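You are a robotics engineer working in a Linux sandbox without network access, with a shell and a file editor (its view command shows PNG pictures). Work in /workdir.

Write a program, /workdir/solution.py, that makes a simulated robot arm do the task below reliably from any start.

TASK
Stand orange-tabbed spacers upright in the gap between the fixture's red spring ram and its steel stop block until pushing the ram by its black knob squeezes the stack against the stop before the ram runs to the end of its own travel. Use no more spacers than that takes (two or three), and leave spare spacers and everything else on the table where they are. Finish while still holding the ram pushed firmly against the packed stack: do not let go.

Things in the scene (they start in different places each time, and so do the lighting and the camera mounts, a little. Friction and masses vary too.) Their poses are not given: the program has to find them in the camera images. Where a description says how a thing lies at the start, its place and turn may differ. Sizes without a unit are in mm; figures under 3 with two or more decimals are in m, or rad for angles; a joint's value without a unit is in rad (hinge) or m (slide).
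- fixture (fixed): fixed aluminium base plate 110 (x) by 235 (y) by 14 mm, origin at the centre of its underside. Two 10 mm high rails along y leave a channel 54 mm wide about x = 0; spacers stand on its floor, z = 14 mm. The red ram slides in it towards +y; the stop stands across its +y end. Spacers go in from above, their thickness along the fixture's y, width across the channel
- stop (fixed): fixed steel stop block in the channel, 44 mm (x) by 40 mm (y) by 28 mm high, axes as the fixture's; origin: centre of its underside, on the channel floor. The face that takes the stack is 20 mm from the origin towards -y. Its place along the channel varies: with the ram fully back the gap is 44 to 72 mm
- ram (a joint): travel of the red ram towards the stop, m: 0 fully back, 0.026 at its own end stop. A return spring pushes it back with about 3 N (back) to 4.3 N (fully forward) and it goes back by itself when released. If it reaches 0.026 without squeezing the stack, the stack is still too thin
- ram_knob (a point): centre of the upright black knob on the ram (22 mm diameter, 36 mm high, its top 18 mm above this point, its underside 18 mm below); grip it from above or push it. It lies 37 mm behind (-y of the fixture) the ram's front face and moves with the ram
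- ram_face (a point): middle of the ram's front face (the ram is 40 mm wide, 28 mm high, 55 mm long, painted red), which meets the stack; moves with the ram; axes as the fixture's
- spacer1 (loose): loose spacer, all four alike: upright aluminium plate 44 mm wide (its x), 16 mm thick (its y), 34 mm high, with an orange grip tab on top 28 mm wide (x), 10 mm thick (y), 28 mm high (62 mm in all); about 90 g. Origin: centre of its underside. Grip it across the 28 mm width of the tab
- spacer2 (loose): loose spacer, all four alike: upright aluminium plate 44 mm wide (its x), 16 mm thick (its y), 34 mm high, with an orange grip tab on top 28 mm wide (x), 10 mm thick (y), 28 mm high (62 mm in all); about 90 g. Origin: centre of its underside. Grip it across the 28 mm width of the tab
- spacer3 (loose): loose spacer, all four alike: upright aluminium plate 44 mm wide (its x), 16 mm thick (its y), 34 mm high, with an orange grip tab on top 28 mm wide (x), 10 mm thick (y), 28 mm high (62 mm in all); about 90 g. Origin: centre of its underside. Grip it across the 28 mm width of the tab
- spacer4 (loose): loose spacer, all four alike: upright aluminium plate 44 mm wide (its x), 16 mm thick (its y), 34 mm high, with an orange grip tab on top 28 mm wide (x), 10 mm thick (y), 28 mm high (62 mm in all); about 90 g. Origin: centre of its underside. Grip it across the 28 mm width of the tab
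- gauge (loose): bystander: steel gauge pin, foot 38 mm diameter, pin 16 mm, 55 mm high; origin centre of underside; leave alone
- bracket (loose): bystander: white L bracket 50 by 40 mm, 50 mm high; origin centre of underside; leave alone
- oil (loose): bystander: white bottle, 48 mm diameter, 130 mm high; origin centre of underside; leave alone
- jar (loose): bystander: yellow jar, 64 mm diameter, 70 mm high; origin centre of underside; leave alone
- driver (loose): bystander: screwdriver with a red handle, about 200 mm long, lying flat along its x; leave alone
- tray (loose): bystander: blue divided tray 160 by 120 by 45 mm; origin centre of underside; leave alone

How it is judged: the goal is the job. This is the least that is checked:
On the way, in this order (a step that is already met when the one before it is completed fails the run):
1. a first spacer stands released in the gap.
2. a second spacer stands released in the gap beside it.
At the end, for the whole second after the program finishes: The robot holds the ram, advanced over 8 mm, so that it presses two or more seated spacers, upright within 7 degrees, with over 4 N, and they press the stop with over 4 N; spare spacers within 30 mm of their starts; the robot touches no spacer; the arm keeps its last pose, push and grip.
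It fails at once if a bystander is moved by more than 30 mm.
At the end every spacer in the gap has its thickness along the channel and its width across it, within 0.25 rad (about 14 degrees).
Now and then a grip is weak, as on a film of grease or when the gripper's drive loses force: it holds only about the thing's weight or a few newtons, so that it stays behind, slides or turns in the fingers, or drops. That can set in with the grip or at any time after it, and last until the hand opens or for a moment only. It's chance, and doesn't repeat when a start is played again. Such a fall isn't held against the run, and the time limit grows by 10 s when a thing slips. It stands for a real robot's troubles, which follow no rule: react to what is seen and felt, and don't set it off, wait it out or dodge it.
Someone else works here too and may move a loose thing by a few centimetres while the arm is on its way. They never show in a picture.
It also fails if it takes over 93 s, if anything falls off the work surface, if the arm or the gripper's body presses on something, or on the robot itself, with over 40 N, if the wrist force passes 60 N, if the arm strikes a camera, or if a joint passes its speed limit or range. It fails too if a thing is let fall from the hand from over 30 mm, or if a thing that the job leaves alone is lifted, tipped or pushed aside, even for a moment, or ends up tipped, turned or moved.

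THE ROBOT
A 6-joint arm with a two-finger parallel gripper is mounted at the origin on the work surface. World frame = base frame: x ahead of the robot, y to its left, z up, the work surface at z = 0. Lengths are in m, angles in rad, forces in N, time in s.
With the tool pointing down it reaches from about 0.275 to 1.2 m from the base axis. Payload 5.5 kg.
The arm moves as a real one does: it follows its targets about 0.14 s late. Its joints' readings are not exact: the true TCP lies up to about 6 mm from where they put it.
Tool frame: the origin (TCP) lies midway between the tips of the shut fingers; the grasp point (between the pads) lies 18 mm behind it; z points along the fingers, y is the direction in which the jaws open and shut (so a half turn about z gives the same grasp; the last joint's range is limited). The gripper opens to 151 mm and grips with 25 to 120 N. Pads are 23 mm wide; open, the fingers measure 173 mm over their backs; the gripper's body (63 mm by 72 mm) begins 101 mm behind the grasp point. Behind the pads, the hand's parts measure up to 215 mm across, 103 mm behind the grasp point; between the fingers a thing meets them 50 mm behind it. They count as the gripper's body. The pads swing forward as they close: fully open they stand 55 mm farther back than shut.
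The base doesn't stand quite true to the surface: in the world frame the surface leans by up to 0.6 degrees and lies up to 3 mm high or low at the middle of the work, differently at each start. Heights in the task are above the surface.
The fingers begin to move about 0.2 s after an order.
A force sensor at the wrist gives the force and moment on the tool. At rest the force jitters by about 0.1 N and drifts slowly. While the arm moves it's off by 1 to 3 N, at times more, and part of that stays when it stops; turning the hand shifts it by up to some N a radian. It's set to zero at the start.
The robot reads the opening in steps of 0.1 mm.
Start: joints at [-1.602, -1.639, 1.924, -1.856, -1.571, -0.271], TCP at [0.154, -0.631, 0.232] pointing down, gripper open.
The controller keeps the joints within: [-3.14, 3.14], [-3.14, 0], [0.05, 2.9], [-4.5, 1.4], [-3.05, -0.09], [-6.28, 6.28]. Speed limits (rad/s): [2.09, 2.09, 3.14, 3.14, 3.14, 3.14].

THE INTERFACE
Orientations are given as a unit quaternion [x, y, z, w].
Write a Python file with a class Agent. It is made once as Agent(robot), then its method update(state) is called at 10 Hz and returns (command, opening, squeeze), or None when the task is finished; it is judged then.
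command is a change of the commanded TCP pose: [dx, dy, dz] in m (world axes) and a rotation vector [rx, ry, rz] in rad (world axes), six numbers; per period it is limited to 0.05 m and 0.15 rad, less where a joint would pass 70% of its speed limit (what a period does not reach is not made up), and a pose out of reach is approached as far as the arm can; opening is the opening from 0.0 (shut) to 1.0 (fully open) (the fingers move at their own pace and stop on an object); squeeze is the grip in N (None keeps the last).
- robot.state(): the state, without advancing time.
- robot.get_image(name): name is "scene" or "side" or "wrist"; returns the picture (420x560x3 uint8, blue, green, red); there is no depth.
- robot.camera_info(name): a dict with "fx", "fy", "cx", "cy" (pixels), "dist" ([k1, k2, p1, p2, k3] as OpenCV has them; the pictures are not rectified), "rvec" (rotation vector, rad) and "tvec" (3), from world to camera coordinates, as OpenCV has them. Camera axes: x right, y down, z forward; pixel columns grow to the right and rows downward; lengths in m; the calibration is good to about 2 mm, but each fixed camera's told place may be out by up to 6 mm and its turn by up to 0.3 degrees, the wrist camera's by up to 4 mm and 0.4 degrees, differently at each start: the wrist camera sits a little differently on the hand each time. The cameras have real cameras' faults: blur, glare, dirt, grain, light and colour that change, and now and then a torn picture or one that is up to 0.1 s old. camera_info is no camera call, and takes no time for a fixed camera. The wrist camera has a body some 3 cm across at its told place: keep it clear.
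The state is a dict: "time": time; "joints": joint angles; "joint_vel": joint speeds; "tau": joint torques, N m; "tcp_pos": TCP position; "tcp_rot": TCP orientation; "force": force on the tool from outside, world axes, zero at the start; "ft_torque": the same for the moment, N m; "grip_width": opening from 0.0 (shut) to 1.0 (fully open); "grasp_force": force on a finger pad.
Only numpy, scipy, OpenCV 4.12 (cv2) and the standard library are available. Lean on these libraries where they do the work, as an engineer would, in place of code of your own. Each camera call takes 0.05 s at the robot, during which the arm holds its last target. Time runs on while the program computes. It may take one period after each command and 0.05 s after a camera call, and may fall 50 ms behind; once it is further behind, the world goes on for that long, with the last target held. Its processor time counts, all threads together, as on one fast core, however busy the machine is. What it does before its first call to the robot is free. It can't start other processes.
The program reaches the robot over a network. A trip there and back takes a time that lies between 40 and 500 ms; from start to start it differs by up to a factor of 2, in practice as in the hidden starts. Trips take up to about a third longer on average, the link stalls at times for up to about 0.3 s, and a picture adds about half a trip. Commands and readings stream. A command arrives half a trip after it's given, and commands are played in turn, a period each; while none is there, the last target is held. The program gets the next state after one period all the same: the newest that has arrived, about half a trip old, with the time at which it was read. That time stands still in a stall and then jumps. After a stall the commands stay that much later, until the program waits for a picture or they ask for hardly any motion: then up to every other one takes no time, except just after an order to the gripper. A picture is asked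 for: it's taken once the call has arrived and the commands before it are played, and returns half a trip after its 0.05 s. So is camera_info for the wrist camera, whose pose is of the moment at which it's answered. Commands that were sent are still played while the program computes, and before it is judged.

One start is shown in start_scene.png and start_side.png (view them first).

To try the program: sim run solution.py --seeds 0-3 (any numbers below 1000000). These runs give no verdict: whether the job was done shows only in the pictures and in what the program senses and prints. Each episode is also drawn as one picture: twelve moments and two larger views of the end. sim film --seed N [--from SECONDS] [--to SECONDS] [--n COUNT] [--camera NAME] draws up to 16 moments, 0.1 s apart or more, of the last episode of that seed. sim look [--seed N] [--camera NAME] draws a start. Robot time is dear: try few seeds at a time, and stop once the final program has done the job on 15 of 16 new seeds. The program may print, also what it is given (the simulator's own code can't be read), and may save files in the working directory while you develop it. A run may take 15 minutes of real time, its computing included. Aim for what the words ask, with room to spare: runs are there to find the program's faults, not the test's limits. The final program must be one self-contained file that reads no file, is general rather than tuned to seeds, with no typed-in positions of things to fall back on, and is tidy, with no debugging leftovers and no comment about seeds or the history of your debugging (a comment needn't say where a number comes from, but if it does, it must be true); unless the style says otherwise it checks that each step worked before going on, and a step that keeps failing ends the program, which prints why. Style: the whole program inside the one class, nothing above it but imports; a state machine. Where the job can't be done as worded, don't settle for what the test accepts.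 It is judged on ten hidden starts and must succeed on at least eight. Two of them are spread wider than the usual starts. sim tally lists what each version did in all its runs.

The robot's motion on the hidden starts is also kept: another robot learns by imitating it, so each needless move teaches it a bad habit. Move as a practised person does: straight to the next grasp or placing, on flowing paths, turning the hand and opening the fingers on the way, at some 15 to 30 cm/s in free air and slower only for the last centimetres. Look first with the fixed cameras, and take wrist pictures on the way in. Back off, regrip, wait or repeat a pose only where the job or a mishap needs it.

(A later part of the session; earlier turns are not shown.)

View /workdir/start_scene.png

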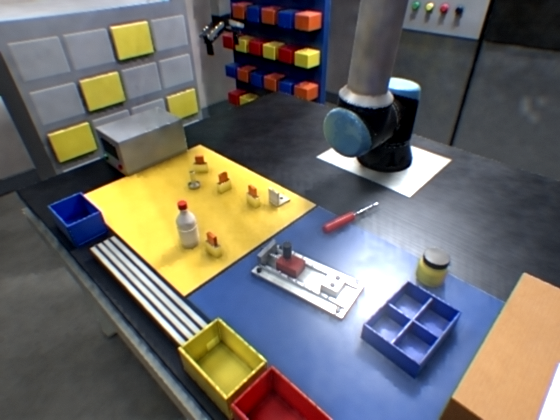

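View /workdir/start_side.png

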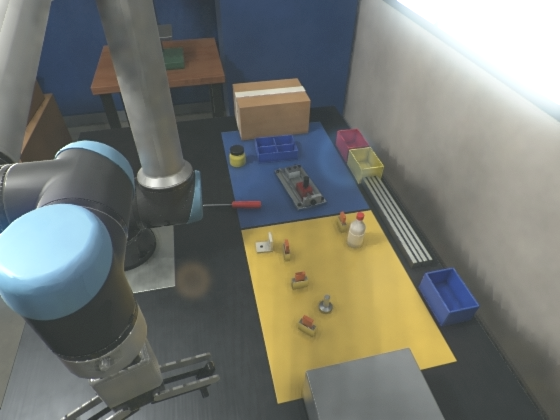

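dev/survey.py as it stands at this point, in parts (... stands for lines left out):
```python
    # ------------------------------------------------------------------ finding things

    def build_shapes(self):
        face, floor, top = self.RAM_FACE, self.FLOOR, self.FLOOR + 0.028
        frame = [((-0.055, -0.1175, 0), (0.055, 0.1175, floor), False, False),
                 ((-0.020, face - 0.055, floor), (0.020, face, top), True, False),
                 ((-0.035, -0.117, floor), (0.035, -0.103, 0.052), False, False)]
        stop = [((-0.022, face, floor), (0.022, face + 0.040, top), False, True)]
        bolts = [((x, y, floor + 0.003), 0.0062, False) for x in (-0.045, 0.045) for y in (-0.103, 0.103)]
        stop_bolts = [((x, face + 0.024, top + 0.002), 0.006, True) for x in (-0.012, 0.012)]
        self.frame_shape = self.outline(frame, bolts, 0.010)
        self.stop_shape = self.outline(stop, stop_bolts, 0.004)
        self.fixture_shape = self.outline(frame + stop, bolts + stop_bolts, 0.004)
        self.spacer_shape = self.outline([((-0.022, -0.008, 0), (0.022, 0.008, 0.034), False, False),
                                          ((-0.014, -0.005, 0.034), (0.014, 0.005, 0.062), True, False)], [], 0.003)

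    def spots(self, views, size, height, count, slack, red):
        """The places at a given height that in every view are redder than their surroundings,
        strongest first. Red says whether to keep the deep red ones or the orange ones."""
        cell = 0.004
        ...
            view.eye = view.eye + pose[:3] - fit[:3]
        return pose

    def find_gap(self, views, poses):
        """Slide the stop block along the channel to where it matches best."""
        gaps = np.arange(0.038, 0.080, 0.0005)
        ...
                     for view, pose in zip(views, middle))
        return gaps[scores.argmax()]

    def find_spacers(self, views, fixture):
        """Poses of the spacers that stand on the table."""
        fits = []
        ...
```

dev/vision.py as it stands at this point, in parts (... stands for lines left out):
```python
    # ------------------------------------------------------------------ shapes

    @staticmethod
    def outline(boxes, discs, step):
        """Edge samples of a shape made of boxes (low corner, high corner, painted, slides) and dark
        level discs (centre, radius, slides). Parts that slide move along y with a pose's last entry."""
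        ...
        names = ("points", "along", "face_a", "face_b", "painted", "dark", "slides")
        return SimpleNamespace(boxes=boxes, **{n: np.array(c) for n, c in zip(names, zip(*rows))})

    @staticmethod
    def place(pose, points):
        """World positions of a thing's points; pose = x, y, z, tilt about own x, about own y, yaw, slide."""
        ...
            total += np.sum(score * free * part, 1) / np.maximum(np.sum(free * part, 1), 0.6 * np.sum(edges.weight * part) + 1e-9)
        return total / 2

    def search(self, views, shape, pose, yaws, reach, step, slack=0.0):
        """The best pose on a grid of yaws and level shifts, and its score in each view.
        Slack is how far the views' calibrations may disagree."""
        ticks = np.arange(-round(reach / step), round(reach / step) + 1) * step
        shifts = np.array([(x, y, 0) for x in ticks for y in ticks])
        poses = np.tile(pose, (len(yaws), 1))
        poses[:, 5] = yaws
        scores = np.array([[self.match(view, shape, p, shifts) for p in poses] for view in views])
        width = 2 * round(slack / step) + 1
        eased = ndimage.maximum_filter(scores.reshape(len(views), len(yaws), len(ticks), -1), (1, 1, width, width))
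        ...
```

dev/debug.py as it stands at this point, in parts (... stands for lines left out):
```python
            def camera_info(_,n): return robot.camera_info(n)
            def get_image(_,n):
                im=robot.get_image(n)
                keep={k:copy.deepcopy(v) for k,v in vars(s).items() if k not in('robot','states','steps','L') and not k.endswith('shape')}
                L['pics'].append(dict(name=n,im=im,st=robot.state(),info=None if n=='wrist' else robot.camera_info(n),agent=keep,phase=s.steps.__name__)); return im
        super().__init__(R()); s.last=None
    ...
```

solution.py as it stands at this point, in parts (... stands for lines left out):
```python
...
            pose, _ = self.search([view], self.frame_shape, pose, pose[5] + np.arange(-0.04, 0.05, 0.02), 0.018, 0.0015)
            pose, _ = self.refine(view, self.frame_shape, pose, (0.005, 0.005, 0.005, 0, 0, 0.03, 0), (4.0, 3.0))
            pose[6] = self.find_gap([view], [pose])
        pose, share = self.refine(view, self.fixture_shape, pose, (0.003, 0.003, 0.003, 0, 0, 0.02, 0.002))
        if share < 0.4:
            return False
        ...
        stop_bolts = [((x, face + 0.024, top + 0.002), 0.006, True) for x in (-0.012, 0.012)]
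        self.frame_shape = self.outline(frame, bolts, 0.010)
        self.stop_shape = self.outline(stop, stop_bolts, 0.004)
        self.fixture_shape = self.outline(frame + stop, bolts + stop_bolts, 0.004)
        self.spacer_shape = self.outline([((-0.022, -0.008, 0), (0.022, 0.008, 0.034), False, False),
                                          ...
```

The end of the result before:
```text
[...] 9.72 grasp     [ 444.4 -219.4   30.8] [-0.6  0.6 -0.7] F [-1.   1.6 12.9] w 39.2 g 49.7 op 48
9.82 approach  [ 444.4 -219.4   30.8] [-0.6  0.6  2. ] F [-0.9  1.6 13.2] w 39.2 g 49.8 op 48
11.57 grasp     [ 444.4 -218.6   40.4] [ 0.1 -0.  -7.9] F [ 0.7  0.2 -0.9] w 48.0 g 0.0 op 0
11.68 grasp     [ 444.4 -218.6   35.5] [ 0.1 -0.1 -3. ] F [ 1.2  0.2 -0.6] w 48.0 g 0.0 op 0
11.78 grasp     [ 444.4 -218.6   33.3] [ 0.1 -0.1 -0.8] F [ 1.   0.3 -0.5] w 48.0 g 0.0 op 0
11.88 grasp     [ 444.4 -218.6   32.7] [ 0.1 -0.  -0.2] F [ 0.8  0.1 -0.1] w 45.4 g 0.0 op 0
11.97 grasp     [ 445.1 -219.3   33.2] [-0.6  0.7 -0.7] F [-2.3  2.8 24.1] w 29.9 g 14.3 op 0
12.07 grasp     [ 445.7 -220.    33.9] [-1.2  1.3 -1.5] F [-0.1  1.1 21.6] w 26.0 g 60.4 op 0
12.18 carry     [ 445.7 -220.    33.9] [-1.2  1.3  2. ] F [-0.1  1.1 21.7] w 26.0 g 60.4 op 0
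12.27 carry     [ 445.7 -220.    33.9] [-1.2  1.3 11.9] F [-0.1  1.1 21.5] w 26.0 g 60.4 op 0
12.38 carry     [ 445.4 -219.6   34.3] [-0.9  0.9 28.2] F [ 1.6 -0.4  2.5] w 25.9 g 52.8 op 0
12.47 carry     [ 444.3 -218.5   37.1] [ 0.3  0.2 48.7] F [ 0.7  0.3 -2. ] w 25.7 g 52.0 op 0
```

```bash
cd /workdir/dev; cat > ba.py <<'E'
from lib import *
from scipy.optimize import least_squares
G=dict(pw=.055,pl=.1175,bx=.045,by=.103,bz=.017,br=.0062,rw=.020,rf=-.015,rt=.042,sw=.022,sl=.040,st=.042,sbx=.012,sby=.024,sbz=.044,sbr=.006)
N=list(G);g0=np.array(list(G.values()))
def shape(g):
    d=SimpleNamespace(**dict(zip(N,g)))
    return v.outline([((-d.pw,-d.pl,0),(d.pw,d.pl,.014),False,False),((-d.rw,-.07,.014),(d.rw,d.rf,d.rt),True,False),((-d.sw,-.015,.014),(d.sw,-.015+d.sl,d.st),False,True),((-.035,-.117,.014),(.035,-.103,.052),False,False)],
      [((x,y,d.bz),d.br,False) for x in(-d.bx,d.bx) for y in(-d.by,d.by)]+[((x,-.015+d.sby,d.sbz),d.sbr,True) for x in(-d.sbx,d.sbx)],.00301)
S0=shape(g0);D=np.array([(shape(g0+1e-6*e).points-S0.points)*1e6 for e in np.eye(len(N))])
runs=sys.argv[1:];obs=[];P0=[]
for r,sd in enumerate(runs):
    L=load(sd);fx=[f['pose'] for f in L['fits'] if f['name']=='fixture_shape'][0];P0.append(fx)
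    for k,p in enumerate(L['pics']):
        if p['name']!='wrist' or (sd[0] not in 'te' and p['phase'] not in('carry','take_knob')) or p['phase']=='push':continue
        a,w=replay(p);w.eye=w.eye+L['pics'][-1]['agent']['mount'].shift;hand=a.hand_pose();eh,th=w.eye,w.turn
        W=a.in_world(a.past_hand(w,[] if a.held is None else a.spacer_solids(a.held,.003)))
        W=a.masked(W,[a.place(fx,s) for sp in a.stack for s in a.spacer_solids(sp,.004)]+[a.place(fx,a.corners((-.013,-.066,.042),(.013,-.038,.08)))])
        q,_=a.search([W],S0,fx,[fx[5]],.008,.001);q,sh=a.refine(W,S0,q,(.005,.005,.008,.005,.005,.02,.002))
        e=a.seen_edges(W,S0,q);o=np.arange(-1.5,1.6,.25);px=e.pixels[:,None]+o[:,None]*e.normals[:,None]
        sl=sum(cv2.remap(g,px.astype('f4'),None,cv2.INTER_CUBIC)*e.normals[:,i,None,None] for i,g in enumerate((W.gx,W.gy)));st=np.sqrt((sl**2).mean(2))/(a.sample(W.floor,px)+1e-3)
        b=st.argmax(1);ok=(b>0)&(b<len(o)-1)&(st.max(1)>1)&~a.sample(W.hidden,px,1).any(1)&(e.weight>.5)&(S0.points[e.index,1]>-.06)|False
        ok|=(b>0)&(b<len(o)-1)&(st.max(1)>1)&~a.sample(W.hidden,px,1).any(1)&(S0.points[e.index,2]<.02)&(e.weight>.5)
        obs.append((r,hand,eh,th,W.matrix,e.index[ok],(e.pixels+o[b][:,None]*e.normals)[ok],e.normals[ok]))
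n=len(N)
def res(x):
    pts=S0.points+np.tensordot(x[:n]*1e-3,D,1);out=[x[:n]/3*.3]
    for r,hand,eh,th,K,idx,px,nr in obs:
        y=x[n+13*r:n+13*r+13]*1e-3;p=P0[r]+y[:7]
        w=SimpleNamespace(matrix=K,eye=v.place(hand,eh+y[7:10]),turn=Rotation.from_euler('xyz',hand[3:6]).as_matrix()@Rotation.from_rotvec(y[10:]).as_matrix()@th)
        out.append(((v.project(w,v.place(p,pts[idx]+S0.slides[idx,None]*[0,p[6],0]))-px)*nr).sum(1))
    for r in range(len(runs)):
        y=x[n+13*r:n+13*r+13];out.append(y/np.array([50,50,50,6,6,50,50,3,3,.1,4,4,4])*.5)
    return np.concatenate(out)
s=least_squares(res,np.zeros(n+13*len(runs)),loss='soft_l1',f_scale=.3)
print({k:round(float(a*1e3+b),2) for k,a,b in zip(N,g0,s.x)},np.median(abs(s.fun)))
np.set_printoptions(precision=2)
for r,sd in enumerate(runs): y=s.x[n+13*r:n+13*r+13];print(sd,(P0[r]*1e3+y[:7]),y[7:],'gap',round(P0[r][6]*1e3+y[6]-s.x[N.index('rf')],2))
E
python3 ba.py t4 t1 t0; python3 ba.py t4 t1 t0 0 1 2 4 5
```

```text
{'pw': 54.62, 'pl': 116.53, 'bx': 44.62, 'by': 101.47, 'bz': 17.86, 'br': 6.1, 'rw': 20.34, 'rf': -15.87, 'rt': 40.67, 'sw': 21.53, 'sl': 38.72, 'st': 42.28, 'sbx': 11.94, 'sby': 23.81, 'sbz': 43.15, 'sbr': 6.01} 0.20385574753366292
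t4 [ 546.01  222.72   -4.52   -3.08    9.18 -217.71   53.48] [-0.6   2.81 -0.   -1.23 -3.75 -2.74] gap 54.35
t1 [593.24 127.72  -4.59  13.83   6.73 218.13  55.67] [-0.9   1.25 -0.   -0.37 -3.24 -1.44] gap 56.54
t0 [ 671.56  117.35    1.73   15.88    4.87 -247.68   68.9 ] [-1.57  0.59 -0.    0.12 -7.54 -0.72] gap 69.77
{'pw': 54.63, 'pl': 116.57, 'bx': 44.63, 'by': 101.41, 'bz': 18.69, 'br': 5.99, 'rw': 20.26, 'rf': -16.03, 'rt': 40.73, 'sw': 21.65, 'sl': 39.35, 'st': 41.45, 'sbx': 11.9, 'sby': 23.31, 'sbz': 45.29, 'sbr': 5.87} 0.1720646140072478
t4 [ 546.03  222.77   -4.66   -4.85    8.96 -217.73   53.19] [-0.6   2.92 -0.   -1.53 -3.74 -2.69] gap 54.22
t1 [593.23 127.77  -4.67  12.05   6.84 218.17  55.64] [-0.88  1.2  -0.   -0.19 -3.17 -1.45] gap 56.67
t0 [ 671.58  117.4     1.64   14.01    5.03 -247.68   68.87] [-1.58  0.48 -0.    0.43 -7.55 -0.67] gap 69.9
0 [ 673.97  115.3     1.86   11.88    7.36 -247.07   69.7 ] [ 0.78 -0.57 -0.   -5.52 -8.65  0.69] gap 70.72
1 [594.52 126.84  -5.58  15.08   9.29 220.3   55.31] [ 0.1   0.23 -0.   -7.05 -3.67  0.38] gap 56.34
2 [ 469.41  260.35   -6.01    2.58    1.42 -163.02   47.16] [ 1.11 -2.34 -0.    1.22 -2.18  0.83] gap 48.19
4 [ 546.94  218.31   -4.36  -10.67    9.65 -216.22   53.12] [ 0.67 -0.16 -0.   -4.89 -4.91  0.84] gap 54.15
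5 [ 628.88  206.71   -7.52   16.14    2.01 -117.74   54.73] [ 0.88  1.14 -0.   -0.75 -4.31  0.04] gap 55.75
```

```bash
cd /workdir/dev; python3 - <<'E'
s=open('survey.py').read()
a=s.index('    def build_shapes');b=s.index('    def spots(')
s=s[:a]+'''    def build_shapes(self):
        """Shapes as the cameras see them, a little under size where their edges are bevelled."""
        face, floor, top = self.RAM_FACE, self.FLOOR, self.FLOOR + 0.028
        frame = [((-0.0546, -0.1166, 0), (0.0546, 0.1166, floor), False, False),
                 ((-0.020, face - 0.055, floor), (0.020, face, top - 0.001), True, False),
                 ((-0.035, -0.1166, floor), (0.035, -0.103, 0.052), False, False)]
        stop = [((-0.0216, face + 0.0003, floor), (0.0216, face + 0.0397, top), False, True)]
        bolts = [((x, y, floor + 0.004), 0.006, False) for x in (-0.0446, 0.0446) for y in (-0.1014, 0.1014)]
        stop_bolts = [((x, face + 0.024, top + 0.002), 0.006, True) for x in (-0.012, 0.012)]
        self.frame_shape = self.outline(frame, bolts, 0.010)
        self.stop_shape = self.outline(stop, stop_bolts, 0.004)
        self.fixture_shape = self.outline(frame + stop, bolts + stop_bolts, 0.004)
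        self.spacer_shape = self.outline([((-0.0216, -0.0077, 0), (0.0216, 0.0077, 0.034), False, False),
                                          ((-0.0137, -0.0048, 0.034), (0.0137, 0.0048, 0.062), True, False)], [], 0.003)

'''+s[b:]
open('survey.py','w').write(s)
s=open('head.py').read()
s=s.replace("RAM_FACE = -0.015 ","RAM_FACE = -0.016 ")
open('head.py','w').write(s)
s=open('wrist.py').read()
s=s.replace("(0.003, 0.003, 0.003, 0, 0, 0.02, 0.002))","(0.003, 0.003, 0.003, 0.008, 0.008, 0.02, 0.002))")
open('wrist.py','w').write(s)
E
./run.sh; cat > g.py <<'E'
from lib import *
np.set_printoptions(precision=2)
TR={'1':55.9,'0':69.6,'2':49.0,'4':54.5,'5':54.7,'3':0}
for sd in TR:
    L=load(sd);o=[];z=[];zs=[]
    for p in L['pics']:
        if p['name']!='wrist':continue
        a,w=replay(p);w.eye=w.eye+L['pics'][-1]['agent']['mount'].shift+([0,-.002,0] if sd in '012' else 0)
        if p['phase'] in('carry','take_knob'):
            a.gaps=[];a.locate_fixture(w);o.append(a.fixture[6]);z.append(a.fixture[2:5])
        if p['phase']=='approach':
            a.gaps=[];a.fixture[2]=0;zs.append(a.locate_spacer(w,a.spacer)[2])
    print(sd,TR[sd],np.array(o)*1e3,(np.array(z)*1e3).round(1).tolist(),np.array(zs)*1e3)
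E
python3 g.py
```

```text
1 55.9 [55.18 55.06 55.55] [[-5.9, 7.9, 6.7], [-5.7, 5.9, 6.8], [-5.1, 9.0, 9.9]] [-4.42 -1.92]
0 69.6 [69.77 69.64 69.66 69.58] [[1.9, 5.2, 5.5], [1.5, 6.0, 5.9], [1.6, 4.7, 5.5], [0.8, 7.0, 11.0]] [ 2.51 -1.28  1.02]
2 49.0 [47.33 47.26 47.5 ] [[-6.6, 5.4, 0.8], [-7.0, 4.8, 0.6], [-5.8, 1.6, 2.2]] [-2.56  1.35]
4 54.5 [53.48 53.87 54.1 ] [[-5.4, 0.7, 4.0], [-5.3, 0.7, 6.0], [-5.2, -2.2, 12.0]] [-1.67 -8.67 -6.37 -0.43]
5 54.7 [54.41 54.76 55.25] [[-7.8, 8.6, 1.3], [-7.9, 9.9, 2.8], [-6.8, 8.9, 4.6]] [-4.   -1.98]
3 0 [64.29 64.35] [[-6.5, 7.7, -0.2], [-6.9, 8.7, -2.1]] [0.76]
```

```bash
cd /workdir/dev; python3 - <<'E'
s=open('head.py').read()
motion=s[s.index('    # ------------------------------------------------------------------ motion'):]
head='''import itertools
from types import SimpleNamespace

import cv2
import numpy as np
from scipy import interpolate, ndimage
from scipy.spatial.transform import Rotation


class Agent:
    """Packs spacers between a fixture's ram and stop, then holds the ram against the stack.

    survey -> (approach -> grasp -> carry -> insert) for each spacer -> take_knob -> push.
    After a slip: regrip, or find_lost -> pick_fallen -> stand_up, and on with approach.

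    A pose is [x, y, z, tilt about own x, tilt about own y, yaw, slide]. The hand's frame has x along
    the jaws, y towards the wrist camera and z up, so it lines up with a spacer's and the fixture's.
    """

    PERIOD = 0.1
    FLOOR = 0.014          # channel floor above the fixture's origin
    RAM_FACE = -0.016      # y of the ram's face in the fixture's frame, fully back
    RAM_TRAVEL = 0.026
    THICKNESS = 0.016      # of a spacer
    TAB = np.array([0, 0, 0.048])   # centre of a spacer's tab
    GRIP_HEIGHT = 0.043    # finger tips above a gripped spacer's underside
    GRIP_LEAD = 0.003      # a tab sits this far forward in the pads, which keeps them off its neighbour
    HOVER = 0.090          # finger tips above a spacer's underside for the last look at it
    CARRY = 0.094          # a carried spacer's underside above the table; clears the knob
    STROKE = 0.151
    OPEN = 0.048
    LIGHT_GRIP, FIRM_GRIP = 25.0, 60.0
    PUSH = 20.0            # force on the ram at the end
    EDGE_NOISE = 0.7       # pixels
    HAND_TO_TOOL = Rotation.from_matrix([[0, 1, 0], [1, 0, 0], [0, 0, -1]])

    def __init__(self, robot):
        self.robot = robot
        self.build_shapes()
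        self.states = {state.__name__: state for state in (
            self.survey, self.approach, self.grasp, self.carry, self.insert, self.take_knob, self.push,
            self.regrip, self.find_lost, self.pick_fallen, self.stand_up)}
        self.steps = self.survey()
        self.troubles = {}
        self.now = None           # latest robot state
        self.target = None        # commanded pose of the hand
        self.opening, self.squeeze = self.STROKE, self.LIGHT_GRIP
        self.gripped = 0.0        # width at which the fingers last stopped
        self.rest = None          # force reading before the knob is gripped
        self.mount = None         # the wrist camera in the hand's frame
        self.pad_fits = []        # where it sees the pads
        self.view_shifts = None   # corrections to the fixed cameras' places
        self.fixture = None
        self.gaps = []            # the wrist camera's measurements of the gap
        self.too_thin = False     # two spacers have proved not to be enough
        self.tall = []            # places of things taller than the usual carrying height
        self.loose = []           # spacers on the table
        self.stack = []           # spacers in the gap, in the fixture's frame, from the stop backwards
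        self.spacer = None        # the one being fetched
        self.home = None          # where it stood on the table
        self.held = None          # its pose in the hand's frame
        self.lying = None         # its shape, turned so that it has tipped about x, once it has fallen

    def update(self, state):
        """Each state is a generator that yields commands and returns the next state's name, or None."""
        self.now = state
        while self.steps is not None:
            try:
                return next(self.steps)
            except StopIteration as end:
                self.steps = self.states[end.value]() if end.value else None
        return None

    def retry(self, trouble, state, limit=3):
        """The state in which to go on, or None once the same trouble has come up too often."""
        self.troubles[trouble] = self.troubles.get(trouble, 0) + 1
        if self.troubles[trouble] > limit:
            print(f"Giving up: {trouble}.")
            return None
        print(f"{self.now['time']:.1f} s: {trouble}; next: {state}.")
        return state

    # ------------------------------------------------------------------ the job

    def survey(self):
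        """Find the fixture, the spacers and the tall bottle with the fixed cameras."""
        if self.target is None:
            self.target = self.hand_pose()
            self.read_mount()
        views = [self.fixed_view(name) for name in ("scene", "side")]
        if self.fixture is None and not self.find_fixture(views):
            yield self.command()
            return self.retry("the fixture is not in sight", "survey")
        for view, shift in zip(views, self.view_shifts):
            view.eye = view.eye + shift
        self.tall += [cap for cap, redness in self.spots(views, 0.006, 0.123, 0.004)[:3] if redness.min() > 0.6]
        self.loose = self.find_spacers(views)
        if not self.loose:
            yield self.command()
            return self.retry("no standing spacer is in sight", "survey")
        return "approach"

    def approach(self):
        """Go above the handiest spacer and measure it with the wrist camera."""
        if self.spacer is None:
            if not self.loose:
                return "survey"
            self.spacer = self.loose.pop(int(np.argmin([self.effort(spacer) for spacer in self.loose])))
            self.spacer[2] = self.fixture[2]
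        self.spacer[5] = self.nearest_yaw(self.spacer[5])
        self.opening, self.squeeze = self.OPEN, self.LIGHT_GRIP
        hover = self.beside(self.spacer, -0.008, self.HOVER)
        yield from self.fly(hover, hover[2] + 0.02)
        for _ in range(2):
            seen = self.locate_spacer((yield from self.look()), self.spacer)
            if seen is not None:
                break
        else:
            self.spacer = None
            return self.retry("a spacer is not where it was seen", "survey", 4)
        far = self.apart(seen, self.spacer) > 0.05 or abs(seen[5] - self.spacer[5]) > 0.6
        self.loose = [other for other in self.loose if self.apart(other, seen) > 0.03]
        self.spacer = seen
        if not self.on_fixture(seen):
            self.home = seen.copy()
        return self.retry("the spacer has moved", "approach", 4) if far else "grasp"

    def grasp(self):
        """Lower the open fingers around the tab and shut them."""
        # The arm's readings and the wrist camera are about equally unsure of the table's height.
        goal = self.beside(self.spacer, -self.GRIP_LEAD, self.GRIP_HEIGHT - self.fixture[2] / 2)
        over = self.beside(goal, 0, 0.034)
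        if (yield from self.follow([over, goal], 0.12, 0.010, self.guard(6.0))):
            yield from self.follow([over], 0.2)
            return self.retry("the fingers met something on the way down", "approach")
        if not (yield from self.shut(0.028)):
            yield from self.release()
            return self.retry("the fingers did not shut on the tab", "approach")
        self.held = np.r_[0, self.local(goal, self.spacer[:3])[1:], np.zeros(4)]
        return "carry"

    def carry(self):
        """Bring the spacer over the ram, and measure it, the fixture and the stack in one picture."""
        start, table = self.target.copy(), self.fixture[2]

        def left_behind():
            return self.weak() and self.now["tcp_pos"][2] < start[2] + 0.012 < goal[2] - 0.03

        goal = self.beside(self.fixture, -0.025, self.CARRY - self.held[2])
        if (yield from self.fly(goal, goal[2], lambda: self.dropped() or left_behind())):
            if self.dropped():
                return self.retry("the spacer slipped out of the fingers", "find_lost", 4)
            return self.retry("the grip is weak", "regrip", 5)
        for least in (0.65, 0.55, 0.4):
            view = yield from self.look()
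            if self.dropped():
                return self.retry("the spacer slipped out of the fingers", "find_lost", 4)
            if self.locate_fixture(view, least):
                break
        else:
            print("Giving up: the wrist camera cannot make out the fixture.")
            return None
        self.locate_stack(view)
        # The spacer was placed on its line of sight at the table height believed until now.
        sight = view.eye - self.held[:3] - self.TAB
        self.held[1:3] += (self.fixture[2] - table) * sight[1:] / sight[2]
        self.locate_held(view)
        if abs(self.held[3]) > 0.25:
            return self.retry("the spacer has swung in the fingers", "stand_up")
        return "insert"

    def insert(self):
        """Lower the spacer into the free part of the gap, closing up to the stack, and let go on the floor."""
        front = self.stack[-1][1] - self.THICKNESS / 2 if self.stack else self.RAM_FACE + self.fixture[6]
        room = front - self.RAM_FACE - self.THICKNESS
        last = len(self.stack) + 1 >= self.needed()
        entry = front - self.THICKNESS / 2 - min(room / 2, 0.006)
        slot = entry if last else front - self.THICKNESS / 2 - 0.002

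        def holding_at(y, height):
            return self.holding(self.beside(self.fixture, y, self.FLOOR + height))

        above = holding_at(entry, self.CARRY - self.FLOOR - 0.004)
        height = yield from self.set_down([above, holding_at(entry, 0.028)], holding_at(slot, 0))
        if self.dropped():
            return self.retry("the spacer slipped out of the fingers", "find_lost", 4)
        if height > 0.0075:
            yield from self.follow([np.r_[self.target[:2], above[2:]]], 0.15)
            return self.retry("the spacer met something above the channel floor", "carry")
        yield from self.release()
        self.stack.append(np.array([0, slot, self.FLOOR, 0, 0, 0, 0]))
        self.spacer = None
        return "take_knob" if last else "approach"

    def take_knob(self):
        """Slide the open fingers back to the knob, grip it, and check the stack from there."""
        goal = self.beside(self.fixture, self.RAM_FACE - 0.037, 0.060 - self.fixture[2] / 2)
        self.opening, self.squeeze = self.OPEN, self.FIRM_GRIP
        if self.target[2] > goal[2] + 0.02:
            yield from self.fly(self.beside(goal, 0, 0.04), goal[2] + 0.05)
        yield from self.follow([goal], 0.15)
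        yield from self.settle()
        self.rest = self.now["force"].copy()
        if not (yield from self.shut(0.022)) or self.weak():
            yield from self.release()
            return self.retry("the fingers have no firm grip on the knob", "take_knob")
        for _ in range(2):
            if self.locate_stack((yield from self.look())):
                return "push"
        yield from self.release()
        self.spacer = self.beside(self.fixture, *self.stack.pop()[1:3])
        return self.retry("the last spacer is not standing in the gap", "find_lost", 2)

    def push(self):
        """Advance the ram until it presses firmly, giving way to sideways and upward forces.
        How far it went tells whether it met the stack or its own end stop."""
        start = self.hand_pose()
        slack = min(self.fixture[6] - len(self.stack) * self.THICKNESS, self.RAM_TRAVEL)
        step, firm, travel = 0.0, 0, 0.0
        for _ in range(80):
            force = Rotation.from_euler("z", -start[5]).apply(self.now["force"] - self.rest)
            travel = self.local(start, self.now["tcp_pos"])[1]
            firm = firm + 1 if -force[1] > 0.8 * self.PUSH else 0
            if firm == 5 or self.weak() or self.dropped() or travel > slack + 0.004:
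                break
            if -force[1] < 0.4 * self.PUSH:
                step = min(step + 0.0015, max(0.4 * (slack - self.local(start, self.target[:3])[1]), 0.0005), 0.004)
            else:
                step = 2e-5 * (self.PUSH + force[1])
            give = 2e-5 * (force - force.clip(-1.5, 1.5))
            yield from self.step_to(np.r_[self.place(self.target, [give[0], step, give[2]]), self.target[3:]])
        slipped = firm < 5 or self.weak() or travel > self.RAM_TRAVEL + 0.0015
        at_end = travel > self.RAM_TRAVEL + 0.0002
        if not slipped and not at_end and travel > slack - 0.003:
            print(f"Done: {len(self.stack)} spacers squeezed, ram at {travel * 1e3:.1f} mm, pushed with {-force[1]:.0f} N.")
            return None
        if slipped or at_end and slack < self.RAM_TRAVEL - 0.0025:
            yield from self.release()
            return self.retry("the knob slipped in the fingers", "take_knob")
        yield from self.follow([start], 0.06)
        yield from self.release()
        if not at_end:
            return self.retry("the ram stopped short of a packed stack", "take_knob", 2)
        self.too_thin = True
        for count, spacer in enumerate(reversed(self.stack)):
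            spacer[1] = self.RAM_FACE + self.RAM_TRAVEL + (count + 0.5) * self.THICKNESS
        return self.retry("the ram ran to its end, so the stack is too thin", "approach", 1)

    # ------------------------------------------------------------------ after a slip

    def regrip(self):
        """Put back a spacer that has barely left the table, and grip it afresh."""
        standing = self.holding(self.spacer)
        yield from self.follow([self.beside(standing, 0, 0.004)], 0.15, stop=self.dropped)
        if not self.dropped():
            yield from self.creep(standing, 0.015, self.guard(3.0))
        if self.dropped():
            return "find_lost"
        held = self.held
        yield from self.release()
        if not (yield from self.shut(0.028)):
            return "find_lost"
        self.held = held
        return "carry"

    def find_lost(self):
        """Look around where the spacer was lost, and choose what to do by how it lies."""
        lost = self.hand_pose() if self.held is not None else self.spacer
        self.opening, self.held = self.OPEN, None
        found = None
        for back, height in ((0.04, 0.12), (0.12, 0.18), (-0.03, 0.18)):
            spot = np.r_[lost[:2], self.fixture[2], 0, 0, self.target[5], 0]
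            yield from self.fly(self.beside(spot, -back, height), height)
            found = self.locate_lost((yield from self.look()), lost)
            if found:
                break
        if not found:
            self.spacer = None
            return self.retry("the lost spacer is not in sight", "survey", 2)
        self.lying, self.spacer = found
        if self.spacer[3]:
            return "pick_fallen"
        self.spacer[5] = self.fixture[5] + self.wrap(self.spacer[5] - self.fixture[5], np.pi)
        seat = np.r_[self.local(self.fixture, self.spacer[:3]), 0, 0, self.spacer[5] - self.fixture[5], 0]
        wanted = self.needed() - len(self.stack) - 1
        room = seat[1] - self.RAM_FACE - (wanted + 0.5) * self.THICKNESS
        if self.in_gap(self.spacer) and abs(seat[0]) < 0.006 and abs(seat[5]) < 0.2 and (room > 0.007 or not wanted):
            self.stack.append(seat)
            self.spacer = None
            return "approach" if wanted else "take_knob"
        return "approach"

    def pick_fallen(self):
        """Grip the tab of a spacer that lies or leans, with the hand tilted part of the way."""
        self.spacer[5] = self.fixture[5] + self.wrap(self.spacer[5] - self.fixture[5], 2 * np.pi)
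        tab = np.r_[self.place(self.spacer, self.TAB), 0, 0, self.spacer[5], 0]
        hover = self.beside(tab, -0.01, max(0.05, 0.10 - tab[2]))
        yield from self.fly(hover, 0.12)
        self.locate_fallen((yield from self.look()))
        width = 2 * self.lying.boxes[1][1][0]
        self.opening, self.squeeze = width + 0.016, self.FIRM_GRIP
        goal = np.r_[self.place(self.spacer, [0, 0, 0.046]), max(self.spacer[3], -0.6), 0, self.spacer[5], 0]
        goal[2] = max(goal[2] - self.fixture[2] / 2, self.fixture[2] / 2 + 0.010)
        over, near = (goal + np.eye(7)[2] * up for up in (0.06, 0.006))
        touched = self.guard(5.0)
        if (yield from self.follow([over, near], 0.10, 0.02, touched, 0.005)) or (yield from self.creep(goal, 0.005, touched)):
            yield self.command(np.r_[self.now["tcp_pos"] + [0, 0, 0.003], self.target[3:]])
        if (yield from self.shut(width)):
            self.held = np.r_[0, self.local(self.target, self.spacer[:3])[1:], self.spacer[3] - goal[3], 0, 0, 0]
            return "stand_up"
        yield from self.release()
        yield from self.follow([over], 0.10)
        if self.in_gap(self.spacer) or not self.troubles.get("the fallen spacer was missed"):
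            return self.retry("the fallen spacer was missed", "find_lost")
        self.spacer = None
        return self.retry("the fallen spacer has to stay where it lies", "approach", 2)

    def stand_up(self):
        """Stand the held spacer where it came from, with the hand leaning over clear table."""
        yaws = self.fixture[5] + np.arange(-np.pi, np.pi, np.pi / 8)
        stands = [np.r_[self.home[:2], self.fixture[2], 0, 0, yaw, 0] for yaw in yaws]
        stand = min(stands, key=self.leaning_risk)
        goal = self.holding(stand)
        rise, over = (np.r_[pose[:2], self.clear_height(goal, 0.15), pose[3:]] for pose in (self.target, goal))
        if not (yield from self.follow([rise, over], 0.15, 0.03, self.dropped)):
            yield from self.set_down([], goal)
        if self.dropped():
            return self.retry("the spacer slipped out of the fingers", "find_lost", 4)
        if self.gripped < 0.018:
            stand[5] += np.pi / 2
        yield from self.release()
        yield from self.follow([np.r_[self.target[:2], 0.10, self.target[3:]], self.beside(goal, 0, 0.07)], 0.15)
        self.spacer = stand
        return "approach"

    # ------------------------------------------------------------------ planning

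    def needed(self):
        """Three spacers when two would surely be too thin; in a close case the push decides."""
        return 3 if self.too_thin or self.fixture[6] - 2 * self.THICKNESS > self.RAM_TRAVEL + 0.0007 else 2

    def beside(self, pose, forward, up):
        """The level pose that lies forward (along its y) and up from a pose."""
        return np.r_[self.place(pose, [0, forward, up]), 0, 0, pose[5], 0]

    def holding(self, stand):
        """The hand's pose that has the held spacer upright at a pose."""
        pose = np.r_[stand[:3], -self.held[3], 0, stand[5], 0]
        return np.r_[self.place(pose, -self.held[:3]), pose[3:]]

    def on_fixture(self, pose):
        return bool(np.all(np.abs(self.local(self.fixture, pose[:3])[:2]) < (0.060, 0.122)))

    def in_gap(self, pose):
        x, y, _ = self.local(self.fixture, pose[:3])
        return abs(x) < 0.035 and -0.005 < y - self.RAM_FACE < self.fixture[6] + 0.005

    @staticmethod
    def wrap(angle, period):
        return (angle + period / 2) % period - period / 2

    def nearest_yaw(self, yaw):
        """Of a spacer's two equal yaws, the one that takes less turning from here to it and on to the fixture."""
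        middle = self.fixture[5] + np.clip((self.target[5] - self.fixture[5]) / 2, -0.8, 0.8)
        return middle + self.wrap(yaw - middle, np.pi)

    def effort(self, spacer):
        """The length of the trip for a spacer, plus a penalty for whatever crowds the hand there."""
        trip = self.apart(spacer, self.target) + self.apart(spacer, self.fixture)
        trip += 0.1 * abs(self.nearest_yaw(spacer[5]) - self.fixture[5])
        crowd = [(other, (0.065, 0.040)) for other in self.loose if other is not spacer]
        crowd += [(bottle, (0.115, 0.075)) for bottle in self.tall]
        crowd += [(self.place(self.fixture, [x, -0.110, 0]), (0.065, 0.040)) for x in (-0.03, 0, 0.03)]
        for other, room in crowd:
            trip += 5 * max(0, 1 - np.linalg.norm(self.local(spacer, other[:3])[:2] / room))
        return trip

    def leaning_risk(self, stand):
        """How near the hand would lean to other things, or to the arm's base, with its spacer at a pose."""
        hand = self.holding(stand)
        body = self.place(hand, np.outer([0.05, 0.10, 0.15, 0.20, 0.30], [0, 0, 1]))
        risk = 0.02 * abs(stand[5] - self.target[5]) + 5 * max(0, 0.45 - np.hypot(*body[-1, :2]))
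        tops = [np.r_[other[:2], 0.06] for other in self.loose] + self.tall + [self.place(self.fixture, [0, -0.05, 0.08])]
        return risk + sum(10 * max(0, 0.13 - np.linalg.norm(body - top, axis=1).min()) for top in tops)

    def clear_height(self, goal, height):
        """The given height for the straight way to a goal, or more if that passes something tall."""
        line = goal[:2] - self.target[:2]
        for bottle in self.tall:
            along = np.clip((bottle[:2] - self.target[:2]) @ line / (line @ line + 1e-9), 0, 1)
            if self.apart(bottle, self.target[:2] + along * line) < 0.085:
                return max(height, 0.150 if self.held is None else 0.195)
        return height

'''
def rep(a,b):
    global motion
    assert a in motion,a
    motion=motion.replace(a,b)
rep('''        return np.r_[self.now["tcp_pos"], turn.as_euler("xyz"), 0]
''','''        pose = np.r_[self.now["tcp_pos"], turn.as_euler("xyz"), 0]
        near = -np.pi / 4 if self.target is None else self.target[5]
        pose[5] = near + self.wrap(pose[5] - near, 2 * np.pi)
        return pose
''')
rep('''        return self.width() < self.TAB_WIDTH - 0.009
''','''        return self.width() < self.gripped - 0.004

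    def weak(self):
        return self.now["grasp_force"] < 0.5 * self.squeeze
''')
rep('self.SQUEEZE','self.squeeze')
a=motion.index('        start, line = self.target, goal');b=motion.index('        rise, fall = start.copy()')
motion=motion[:a]+'''        start = self.target
        if self.apart(start, goal) < 0.08:
            over = np.r_[start[:2], max(start[2], goal[2]), start[3:]]
            return (yield from self.follow([over, goal], 0.2, 0.02, stop))
        height = self.clear_height(goal, height)
'''+motion[b:]
rep('''    def settle(self):''','''    def set_down(self, way, goal):
        """Lower the held spacer along a way, the last millimetres slowly, until it is felt to stand.
        Returns how far above the goal that was."""
        up = np.eye(7)[2]
        bumped = self.guard(6.0)
        if not (yield from self.follow([*way, goal + 0.006 * up], 0.15, 0.022, lambda: self.dropped() or bumped(), 0.010)):
            touched = self.guard(2.5)
            yield from self.creep(goal - 0.007 * up, 0.010, lambda: self.dropped() or touched())
        height = self.now["tcp_pos"][2]
        yield self.command(self.target + max(0, height - self.target[2]) * up)
        return height - goal[2]

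    def settle(self):''')
rep('''        self.target[:3] = self.now["tcp_pos"]
''','''        self.target = self.hand_pose()
''')
rep('''"""Wait for the arm to catch up with its target."""''','''"""Wait for the arm to catch up with its target; if it never does, adopt where it is."""''')
rep('''    def shut(self):
        """Shut the fingers and return the width at which they stop."""''','''    def shut(self, width):
        """Shut the fingers and tell whether they stopped on something of a width; the pads give a little."""''')
rep('''                break
        return self.width()
''','''                break
        self.gripped = self.width()
        return -0.007 < self.gripped - width < 0.003
''')
rep('''        self.opening = self.OPEN
        for''','''        self.opening, self.held = self.OPEN, None
        for''')
open('head.py','w').write(head+motion)

s=open('wrist.py').read()
s=s.replace("if self.held is None and len(self.pad_fits) < 3:","if self.width() > self.OPEN - 0.002 and len(self.pad_fits) < 3:")
s=s[:s.index('    def locate_spacer')]+'''    def locate_spacer(self, view, guess):
        """The pose of the standing spacer at or near a guess, or None."""
        view = self.in_world(self.past_hand(view))
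        pose, (score,) = self.search([view], self.spacer_shape, guess, guess[5] + np.arange(-0.3, 0.31, 0.1), 0.018, 0.0015)
        if score < 0.5:
            for place, redness in self.spots([view], 0.004, guess[2] + 0.055, 0)[:10]:
                if self.apart(place, guess) < 0.09 and redness.max() < 0.85:
                    fit, (rival,) = self.search([view], self.spacer_shape, np.r_[place[:2], guess[2:]],
                                                guess[5] + np.arange(-np.pi / 2, np.pi / 2, 0.13), 0.009, 0.0015)
                    if rival - self.apart(fit, guess) > score:
                        pose, score = fit, rival - self.apart(fit, guess)
        pose, share = self.refine(view, self.spacer_shape, pose, (0.005, 0.005, 0, 0, 0, 0.1, 0), (2.0, 1.5, 1.5))
        return pose if score > 0.38 and share > 0.4 else None

    def locate_held(self, view):
        """Measure how the spacer sits in the fingers: the jaws centre it, but it may have slid or swung."""
        view, slides = self.past_hand(view), np.arange(-0.004, 0.021, 0.002)
        best, pose = 0.35, None
        for swing in np.arange(-0.6, 0.61, 0.06):
            swung = self.about(self.held, self.TAB, self.held[3:6] + [swing, 0, 0])
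            scores = self.match(view, self.spacer_shape, swung, np.outer(slides, [0, 0, -1]))
            scores -= 0.2 * abs(swing) + 3 * np.abs(slides)
            if scores.max() > best:
                best, pose = scores.max(), swung - slides[scores.argmax()] * np.eye(7)[2]
        if pose is not None:
            self.held, _ = self.refine(view, self.spacer_shape, pose, (0, 0.001, 0.002, 0.02, 0, 0, 0), (2.0, 1.5, 1.5))

    def past_held(self, view):
        return self.in_world(self.past_hand(view, [] if self.held is None else self.spacer_solids(self.held, 0.002)))

    def locate_fixture(self, view, least):
        """Measure the fixture and its gap; fails unless the given share of its outline is found."""
        view = self.masked(self.past_held(view), [self.place(self.fixture, solid) for spacer in self.stack
                                                  for solid in self.spacer_solids(spacer, 0.003)])
        pose = self.fixture.copy()
        if not self.gaps:
            pose, _ = self.search([view], self.frame_shape, pose, pose[5] + np.arange(-0.04, 0.05, 0.02), 0.018, 0.0015)
            pose, _ = self.refine(view, self.frame_shape, pose, (0.005, 0.005, 0.005, 0, 0, 0.03, 0), (4.0, 3.0))
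            pose[6] = self.find_gap([view], [pose])
        pose, share = self.refine(view, self.fixture_shape, pose, (0.003, 0.003, 0.003, 0.006, 0.006, 0.02, 0.002))
        if share < least:
            return False
        self.gaps.append(pose[6])
        self.fixture = np.r_[pose[:6], np.mean(self.gaps)]
        return True

    def locate_stack(self, view):
        """Measure the spacer that went into the gap last, and tell whether it is seen standing there."""
        if not self.stack:
            return False
        view = self.in_fixture(self.past_held(view))
        pose, (score,) = self.search([view], self.spacer_shape, self.stack[-1], [-0.1, 0, 0.1], 0.006, 0.001)
        if score < 0.35:
            return False
        self.stack[-1], _ = self.refine(view, self.spacer_shape, pose, (0.002, 0.002, 0, 0, 0, 0.05, 0), (1.5, 1.5))
        return True

    def locate_lost(self, view, near):
        """The shape and pose of a spacer that stands, leans or lies near a place, or None."""
        view = self.masked(self.in_world(self.past_hand(view)), [
            self.place(self.fixture, self.spacer_solids(spacer, 0.002)[1]) for spacer in self.stack] + [
            self.spacer_solids(np.r_[other[:2], self.fixture[2], other[3:]], 0.008)[1] for other in self.loose])
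        places = [place for place, redness in self.spots([view], 0.004, 0.03, 0)[:12]
                  if self.apart(place, near) < 0.2 and 0.3 < redness.max() < 0.85]
        best, found = 0.42, None
        for place in places[:4]:
            beside_fixture = np.all(np.abs(self.local(self.fixture, place)[:2]) < (0.10, 0.16))
            rests = [(self.spacer_shape, 0.0), (self.spacer_shape, np.pi / 2), (self.turned_shape, np.pi / 2)]
            rests += [(self.spacer_shape, tilt) for tilt in (0.3, 0.6, 0.9, 1.2) if beside_fixture]
            for (shape, tilt), support in itertools.product(rests, (0, self.FLOOR, 0.042) if beside_fixture else (0,)):
                height = self.fixture[2] + support + self.TAB[2] * np.cos(tilt) + shape.boxes[0][1][1] * np.sin(tilt)
                tab = self.on_level(view, self.project(view, place), height)
                pose = self.about(np.r_[tab - self.TAB, np.zeros(4)], self.TAB, [-tilt, 0, 0])
                yaws = np.arange(0, 2 * np.pi if tilt else np.pi, 0.17)
                pose, (score,) = self.search([view], shape, pose, yaws, 0.008, 0.002, pivot=self.TAB)
                if score > 0.3 and self.on_fixture(pose) >= (support > 0):
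                    pose, _ = self.refine(view, shape, pose, (0.003, 0.003, 0, 0, 0, 0.1, 0), (2.0, 1.5))
                    score = self.match(view, shape, pose, np.zeros((1, 3)))[0]
                    if score > best:
                        best, found = score, (shape, pose)
            if best > 0.55:
                break
        return found

    def locate_fallen(self, view):
        """Measure the fallen spacer again from close by."""
        view = self.in_world(self.past_hand(view))
        yaws = self.spacer[5] + np.arange(-0.2, 0.21, 0.1)
        pose, (score,) = self.search([view], self.lying, self.spacer, yaws, 0.010, 0.001, pivot=self.TAB)
        if score > 0.35:
            unsure = self.on_fixture(pose) or pose[3] > -1.5
            self.spacer, _ = self.refine(view, self.lying, pose, (0.004, 0.004, 0.005 * unsure, 0.15 * unsure, 0, 0.1, 0))

'''
open('wrist.py','w').write(s)

s=open('survey.py').read()
def rp(a,b):
    global s
    assert a in s,a
    s=s.replace(a,b)
a=s.index('        self.spacer_shape =');b=s.index('    def find_gap(');c=s.index('    def find_spacers(')
s=s[:a]+'''        self.spacer_shape, self.turned_shape = (
            self.outline([((-x, -y, 0), (x, y, 0.034), False, False), ((-u, -v, 0.034), (u, v, 0.062), True, False)], [], 0.003)
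            for x, y, u, v in ((0.0216, 0.0077, 0.0137, 0.0048), (0.0077, 0.0216, 0.0048, 0.0137)))

    def spots(self, views, size, height, slack):
        """The places at a given height that in every view are redder than their surroundings,
        strongest first, each with its redness in the views."""
        cell = 0.004
        x, y = np.meshgrid(np.arange(0.2, 1.0, cell), np.arange(-0.7, 0.7, cell))
        grid = np.dstack([x, y, np.full(x.shape, height)])
        reach = np.ones((2 * round(slack / cell) + 1,) * 2)
        score, redness = 1.0, []
        for view in views:
            pixels = self.project(view, grid)
            distance = np.linalg.norm(grid - view.eye, axis=2)[self.sample(view.hidden, pixels, 1) == 0].mean()
            near, far = (cv2.GaussianBlur(view.redness, (0, 0), k * size * view.matrix[0, 0] / distance) for k in (1, 3))
            score = score * cv2.dilate(self.sample((near - far) * (view.hidden == 0), pixels), reach).clip(0)
            redness.append(cv2.dilate(self.sample(view.redness, pixels), np.ones((7, 7))))
        score = cv2.GaussianBlur(score, (0, 0), 1.0)
        peaks = (score == cv2.dilate(score, np.ones((9, 9)))) & (score > 0)
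        order = np.argsort(-score[peaks])
        return list(zip(grid[peaks][order], np.dstack(redness)[peaks][order]))

    def find_fixture(self, views):
        """Find the fixture around its red ram, and the shifts that make the views agree on it."""
        ram = np.array([0, self.RAM_FACE - 0.0275, 0])
        pose, score = None, 0.33
        for place in [place for place, redness in self.spots(views, 0.012, 0.035, 0.008) if redness.max() > 0.65][:6]:
            fit, scores = self.search(views, self.frame_shape, np.r_[place[:2] - ram[:2], np.zeros(5)],
                                      np.arange(-np.pi, np.pi, 0.08), 0.018, 0.003, 0.006, ram)
            if scores.mean() > score:
                pose, score = fit, scores.mean()
            if score > 0.45:
                break
        if pose is None:
            return False
        fits = []
        for view in views:
            fit, _ = self.search([view], self.frame_shape, pose, pose[5] + np.arange(-0.06, 0.07, 0.02), 0.012, 0.0015)
            fits.append(self.refine(view, self.frame_shape, fit, (0.005, 0.005, 0, 0, 0, 0.03, 0))[0])
        self.fixture = np.r_[np.mean(fits, 0)[:6], self.find_gap(views, fits)]
        self.view_shifts = [self.fixture[:3] - fit[:3] for fit in fits]
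        return True

'''+s[b:c]+'''    def find_spacers(self, views):
        """Poses of the spacers that stand on the table."""
        fits = []
        for place in [place for place, redness in self.spots(views, 0.005, 0.05, 0.004) if redness.max() < 0.8][:16]:
            if not self.on_fixture(place) and sum(score > 0.48 for score, _ in fits) + len(self.stack) < 4:
                pose, scores = self.search(views, self.spacer_shape, np.r_[place[:2], np.zeros(5)],
                                           np.arange(0, np.pi, np.pi / 15), 0.014, 0.002, 0.002)
                if all(score < scores.mean() for score, other in fits if self.apart(pose, other) < 0.04):
                    fits = [fit for fit in fits if self.apart(pose, fit[1]) >= 0.04] + [(scores.mean(), pose)]
        return [pose for score, pose in sorted(fits, key=lambda fit: -fit[0])[:4 - len(self.stack)] if score > 0.43]

'''
open('survey.py','w').write(s)
s=open('vision.py').read()
rp("reach, step, slack=0.0):","reach, step, slack=0.0, pivot=(0, 0, 0)):")
rp('''        poses = np.tile(pose, (len(yaws), 1))
        poses[:, 5] = yaws
''','''        poses = np.array([self.about(pose, pivot, [*pose[3:5], yaw]) for yaw in yaws])
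''')
rp("on a grid of yaws and level shifts,","on a grid of yaws about a pivot and of level shifts,")
rp('''    @staticmethod
    def apart''','''    def about(self, pose, pivot, angles):
        """The pose with other angles and a point of the thing left where it is."""
        return np.r_[self.place(pose, pivot) - Rotation.from_euler("xyz", angles).apply(pivot), angles, pose[6]]

    @staticmethod
    def apart''')
open('vision.py','w').write(s)
E
sed -i "s/'steps','L') and not k.endswith('shape')/'steps','L') and not k.endswith('shape') and k!='lying'/" debug.py
cat > sum.py <<'E'
from lib import *
np.set_printoptions(precision=1)
for sd in sys.argv[1:]:
    L=load(sd);T=L['tr'];print('==',sd)
    segs=[(k,list(g)) for k,g in itertools.groupby(T,lambda r:r['phase'])];gz=None
    for k,g in segs:
        F=np.array([r['st']['force'] for r in g]);m=np.linalg.norm(F,axis=1).max();t=g[0]['st']['time']
        if k=='grasp': gz=g[-1]['st']['tcp_pos'][2]
        if k in('insert','grasp') : print(f"  {k} t{t:.1f} maxF {m:.0f} z {g[-1]['st']['tcp_pos'][2]*1e3:.1f} dz {(g[-1]['st']['tcp_pos'][2]-gz)*1e3-14:.1f} w {g[-1]['st']['grip_width']*151:.1f}",end=';' if k=='grasp' else '\n')
    for k,p in enumerate(L['pics']):
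        if p['name']!='wrist':continue
        F=[f for f in L['fits'] if f['pic']==k and f['name'] in('spacer_shape','fixture_shape')]
        print('   ',k,p['phase'],np.array([e[2][0]*100 for e in L['ev'] if e[0]==k][:6]).round(),*[f"{(f['pose'][:6]*1e3).round(1).tolist()} {f['share']:.2f}" for f in F[-3:]])
E
./run.sh 3 2 6 7; python3 sum.py 3 2 6 7; python3 push.py 3 2 6 7
```

```text
seed 3: stopped at 10.73 s: the force at the wrist passed 60 N (10.73 s, 1.38 s of it while the program computed)
  peaks (forces smoothed over 0.04 s; joint_speed as a share of its limit): {'wrist_N': 60.58, 'joint_speed': 0.26}; upsets: ['spacer1 was moved 25 mm at 3.4 s']
seed 3 drawn, picture: /workdir/pics/film_26_3.png
seed 2: ran (20.17 s, 1.72 s of it while the program computed)
  peaks (forces smoothed over 0.04 s; joint_speed as a share of its limit): {'wrist_N': 55.24, 'joint_speed': 0.37}; upsets: ['spacer1 was moved 19 mm at 4.5 s']
  printed:
    Traceback (most recent call last):
      File "/workdir/dev/logged.py", line 960, in update
        try: out=super().update(st)
                 ~~~~~~~~~~~~~~^^^^
      File "/workdir/dev/logged.py", line 69, in update
        return next(self.steps)
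      File "/workdir/dev/logged.py", line 274, in find_lost
        found = self.locate_lost((yield from self.look()), lost)
      File "/workdir/dev/logged.py", line 663, in locate_lost
        pose, (score,) = self.search([view], shape, pose, yaws, 0.008, 0.002, pivot=self.TAB)
                         ~~~~~~~~~~~^^^^^^^^^^^^^^^^^^^^^^^^^^^^^^^^^^^^^^^^^^^^^^^^^^^^^^^^^
    TypeError: Agent.search() got an unexpected keyword argument 'pivot'
    17.0 s: the grip is weak; next: regrip.
    END 18.6 gaps [47.1] n 1 F [-0.2 -0.  -0.2]
seed 2 drawn, picture: /workdir/pics/film_27_2.png
seed 6: ran (37.61 s, 0.61 s of it while the program computed)
  peaks (forces smoothed over 0.04 s; joint_speed as a share of its limit): {'wrist_N': 35.09, 'joint_speed': 0.38}
  printed:
    6.0 s: the grip is weak; next: regrip.
    25.0 s: the grip is weak; next: regrip.
    Done: 3 spacers squeezed, ram at 14.3 mm, pushed with 21 N.
    END 36.3 gaps [61.  61.1 61.1] n 3 F [  1.  -22.5   1.1]
seed 6 drawn, picture: /workdir/pics/film_28_6.png
seed 7: stopped at 9.71 s: the force at the wrist passed 60 N (9.71 s, 0.54 s of it while the program computed)
  peaks (forces smoothed over 0.04 s; joint_speed as a share of its limit): {'wrist_N': 60.99, 'joint_speed': 0.28}
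seed 7 drawn, picture: /workdir/pics/film_29_7.png
== 3
  grasp t5.7 maxF 17 z 43.3 dz -14.0 w 26.3;  insert t9.2 maxF 45 z 68.5 dz 11.2 w 24.7
    2 approach [36. 65.] [594.6, -59.9, 0.0, 0.0, 0.0, 118.8] 0.70
    3 carry [76.] [639.4, 197.0, -6.2, 4.5, -0.7, -161.7] 0.85
== 2
  grasp t5.4 maxF 20 z 43.3 dz -14.0 w 26.3;  insert t9.8 maxF 2 z 59.8 dz 2.5 w 31.9
  grasp t15.2 maxF 13 z 39.8 dz -14.0 w 26.6;    2 approach [29. 63.] [521.7, -142.8, 0.0, 0.0, 0.0, -766.9] 0.63
    3 carry [54.] [467.5, 260.4, -7.0, 3.4, 1.3, -163.9] 0.90 [0.0, 0.1, -51.8, -10.2, 0.0, 0.0] 0.76
    4 approach [35. 60.] [701.4, -55.7, -7.0, 0.0, 0.0, 1160.1] 0.74
    5 find_lost [32.]
== 6
  grasp t4.4 maxF 6 z 43.2 dz -14.0 w 26.6;  insert t10.1 maxF 38 z 58.9 dz 1.7 w 32.9
  grasp t14.9 maxF 13 z 43.9 dz -14.0 w 26.6;  insert t18.8 maxF 24 z 59.5 dz 1.6 w 31.6
  grasp t23.5 maxF 4 z 44.1 dz -14.0 w 26.5;  insert t29.0 maxF 18 z 58.4 dz 0.3 w 34.2
    2 approach [37. 57.] [512.3, -325.7, 0.0, 0.0, 0.0, -153.5] 0.63
    3 carry [39.] [586.6, 170.3, 1.7, 2.1, 3.2, -72.1] 0.78 [0.0, 3.9, -39.7, 9.0, 0.0, 0.0] 0.78
    4 approach [32. 56.] [700.3, -58.5, 1.7, 0.0, 0.0, 264.9] 0.66
    5 carry [62.] [586.5, 169.7, 1.8, 1.3, 5.3, -72.2] 0.79 [-1.4, 34.4, 14.0, 0.0, 0.0, -66.0] 0.59 [0.0, 3.4, -42.4, 8.6, 0.0, 0.0] 0.71
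    6 approach [36. 54.] [550.4, -120.1, 1.8, 0.0, 0.0, 874.4] 0.62
    7 carry [56.] [586.5, 170.1, 2.3, 2.0, 5.9, -71.6] 0.78 [-1.0, 16.1, 14.0, 0.0, 0.0, 7.7] 0.70 [0.0, 3.5, -40.3, 10.9, 0.0, 0.0] 0.73
    8 take_knob [47.] [-0.3, -7.4, 14.0, 0.0, 0.0, -120.5] 0.38
== 7
  grasp t3.7 maxF 13 z 43.1 dz -14.0 w 26.6;  insert t8.4 maxF 2 z 95.5 dz 38.5 w 25.9
    2 approach [36. 68.] [553.6, -221.2, 0.0, 0.0, 0.0, -2395.0] 0.81
    3 carry [51.] [605.1, 98.6, -0.6, 3.3, -2.6, -141.1] 0.79 [0.0, -9.0, -43.6, -228.3, 0.0, 0.0] 0.49
6 slack 13.1 gaps [61.03 61.14 61.13] travel@9N 14.09 end [ 0.17 14.3   0.17] F0 [9.23 0.81 2.54] Fend [  2.76 -21.49   1.7 ] max 21.5 T 19
```

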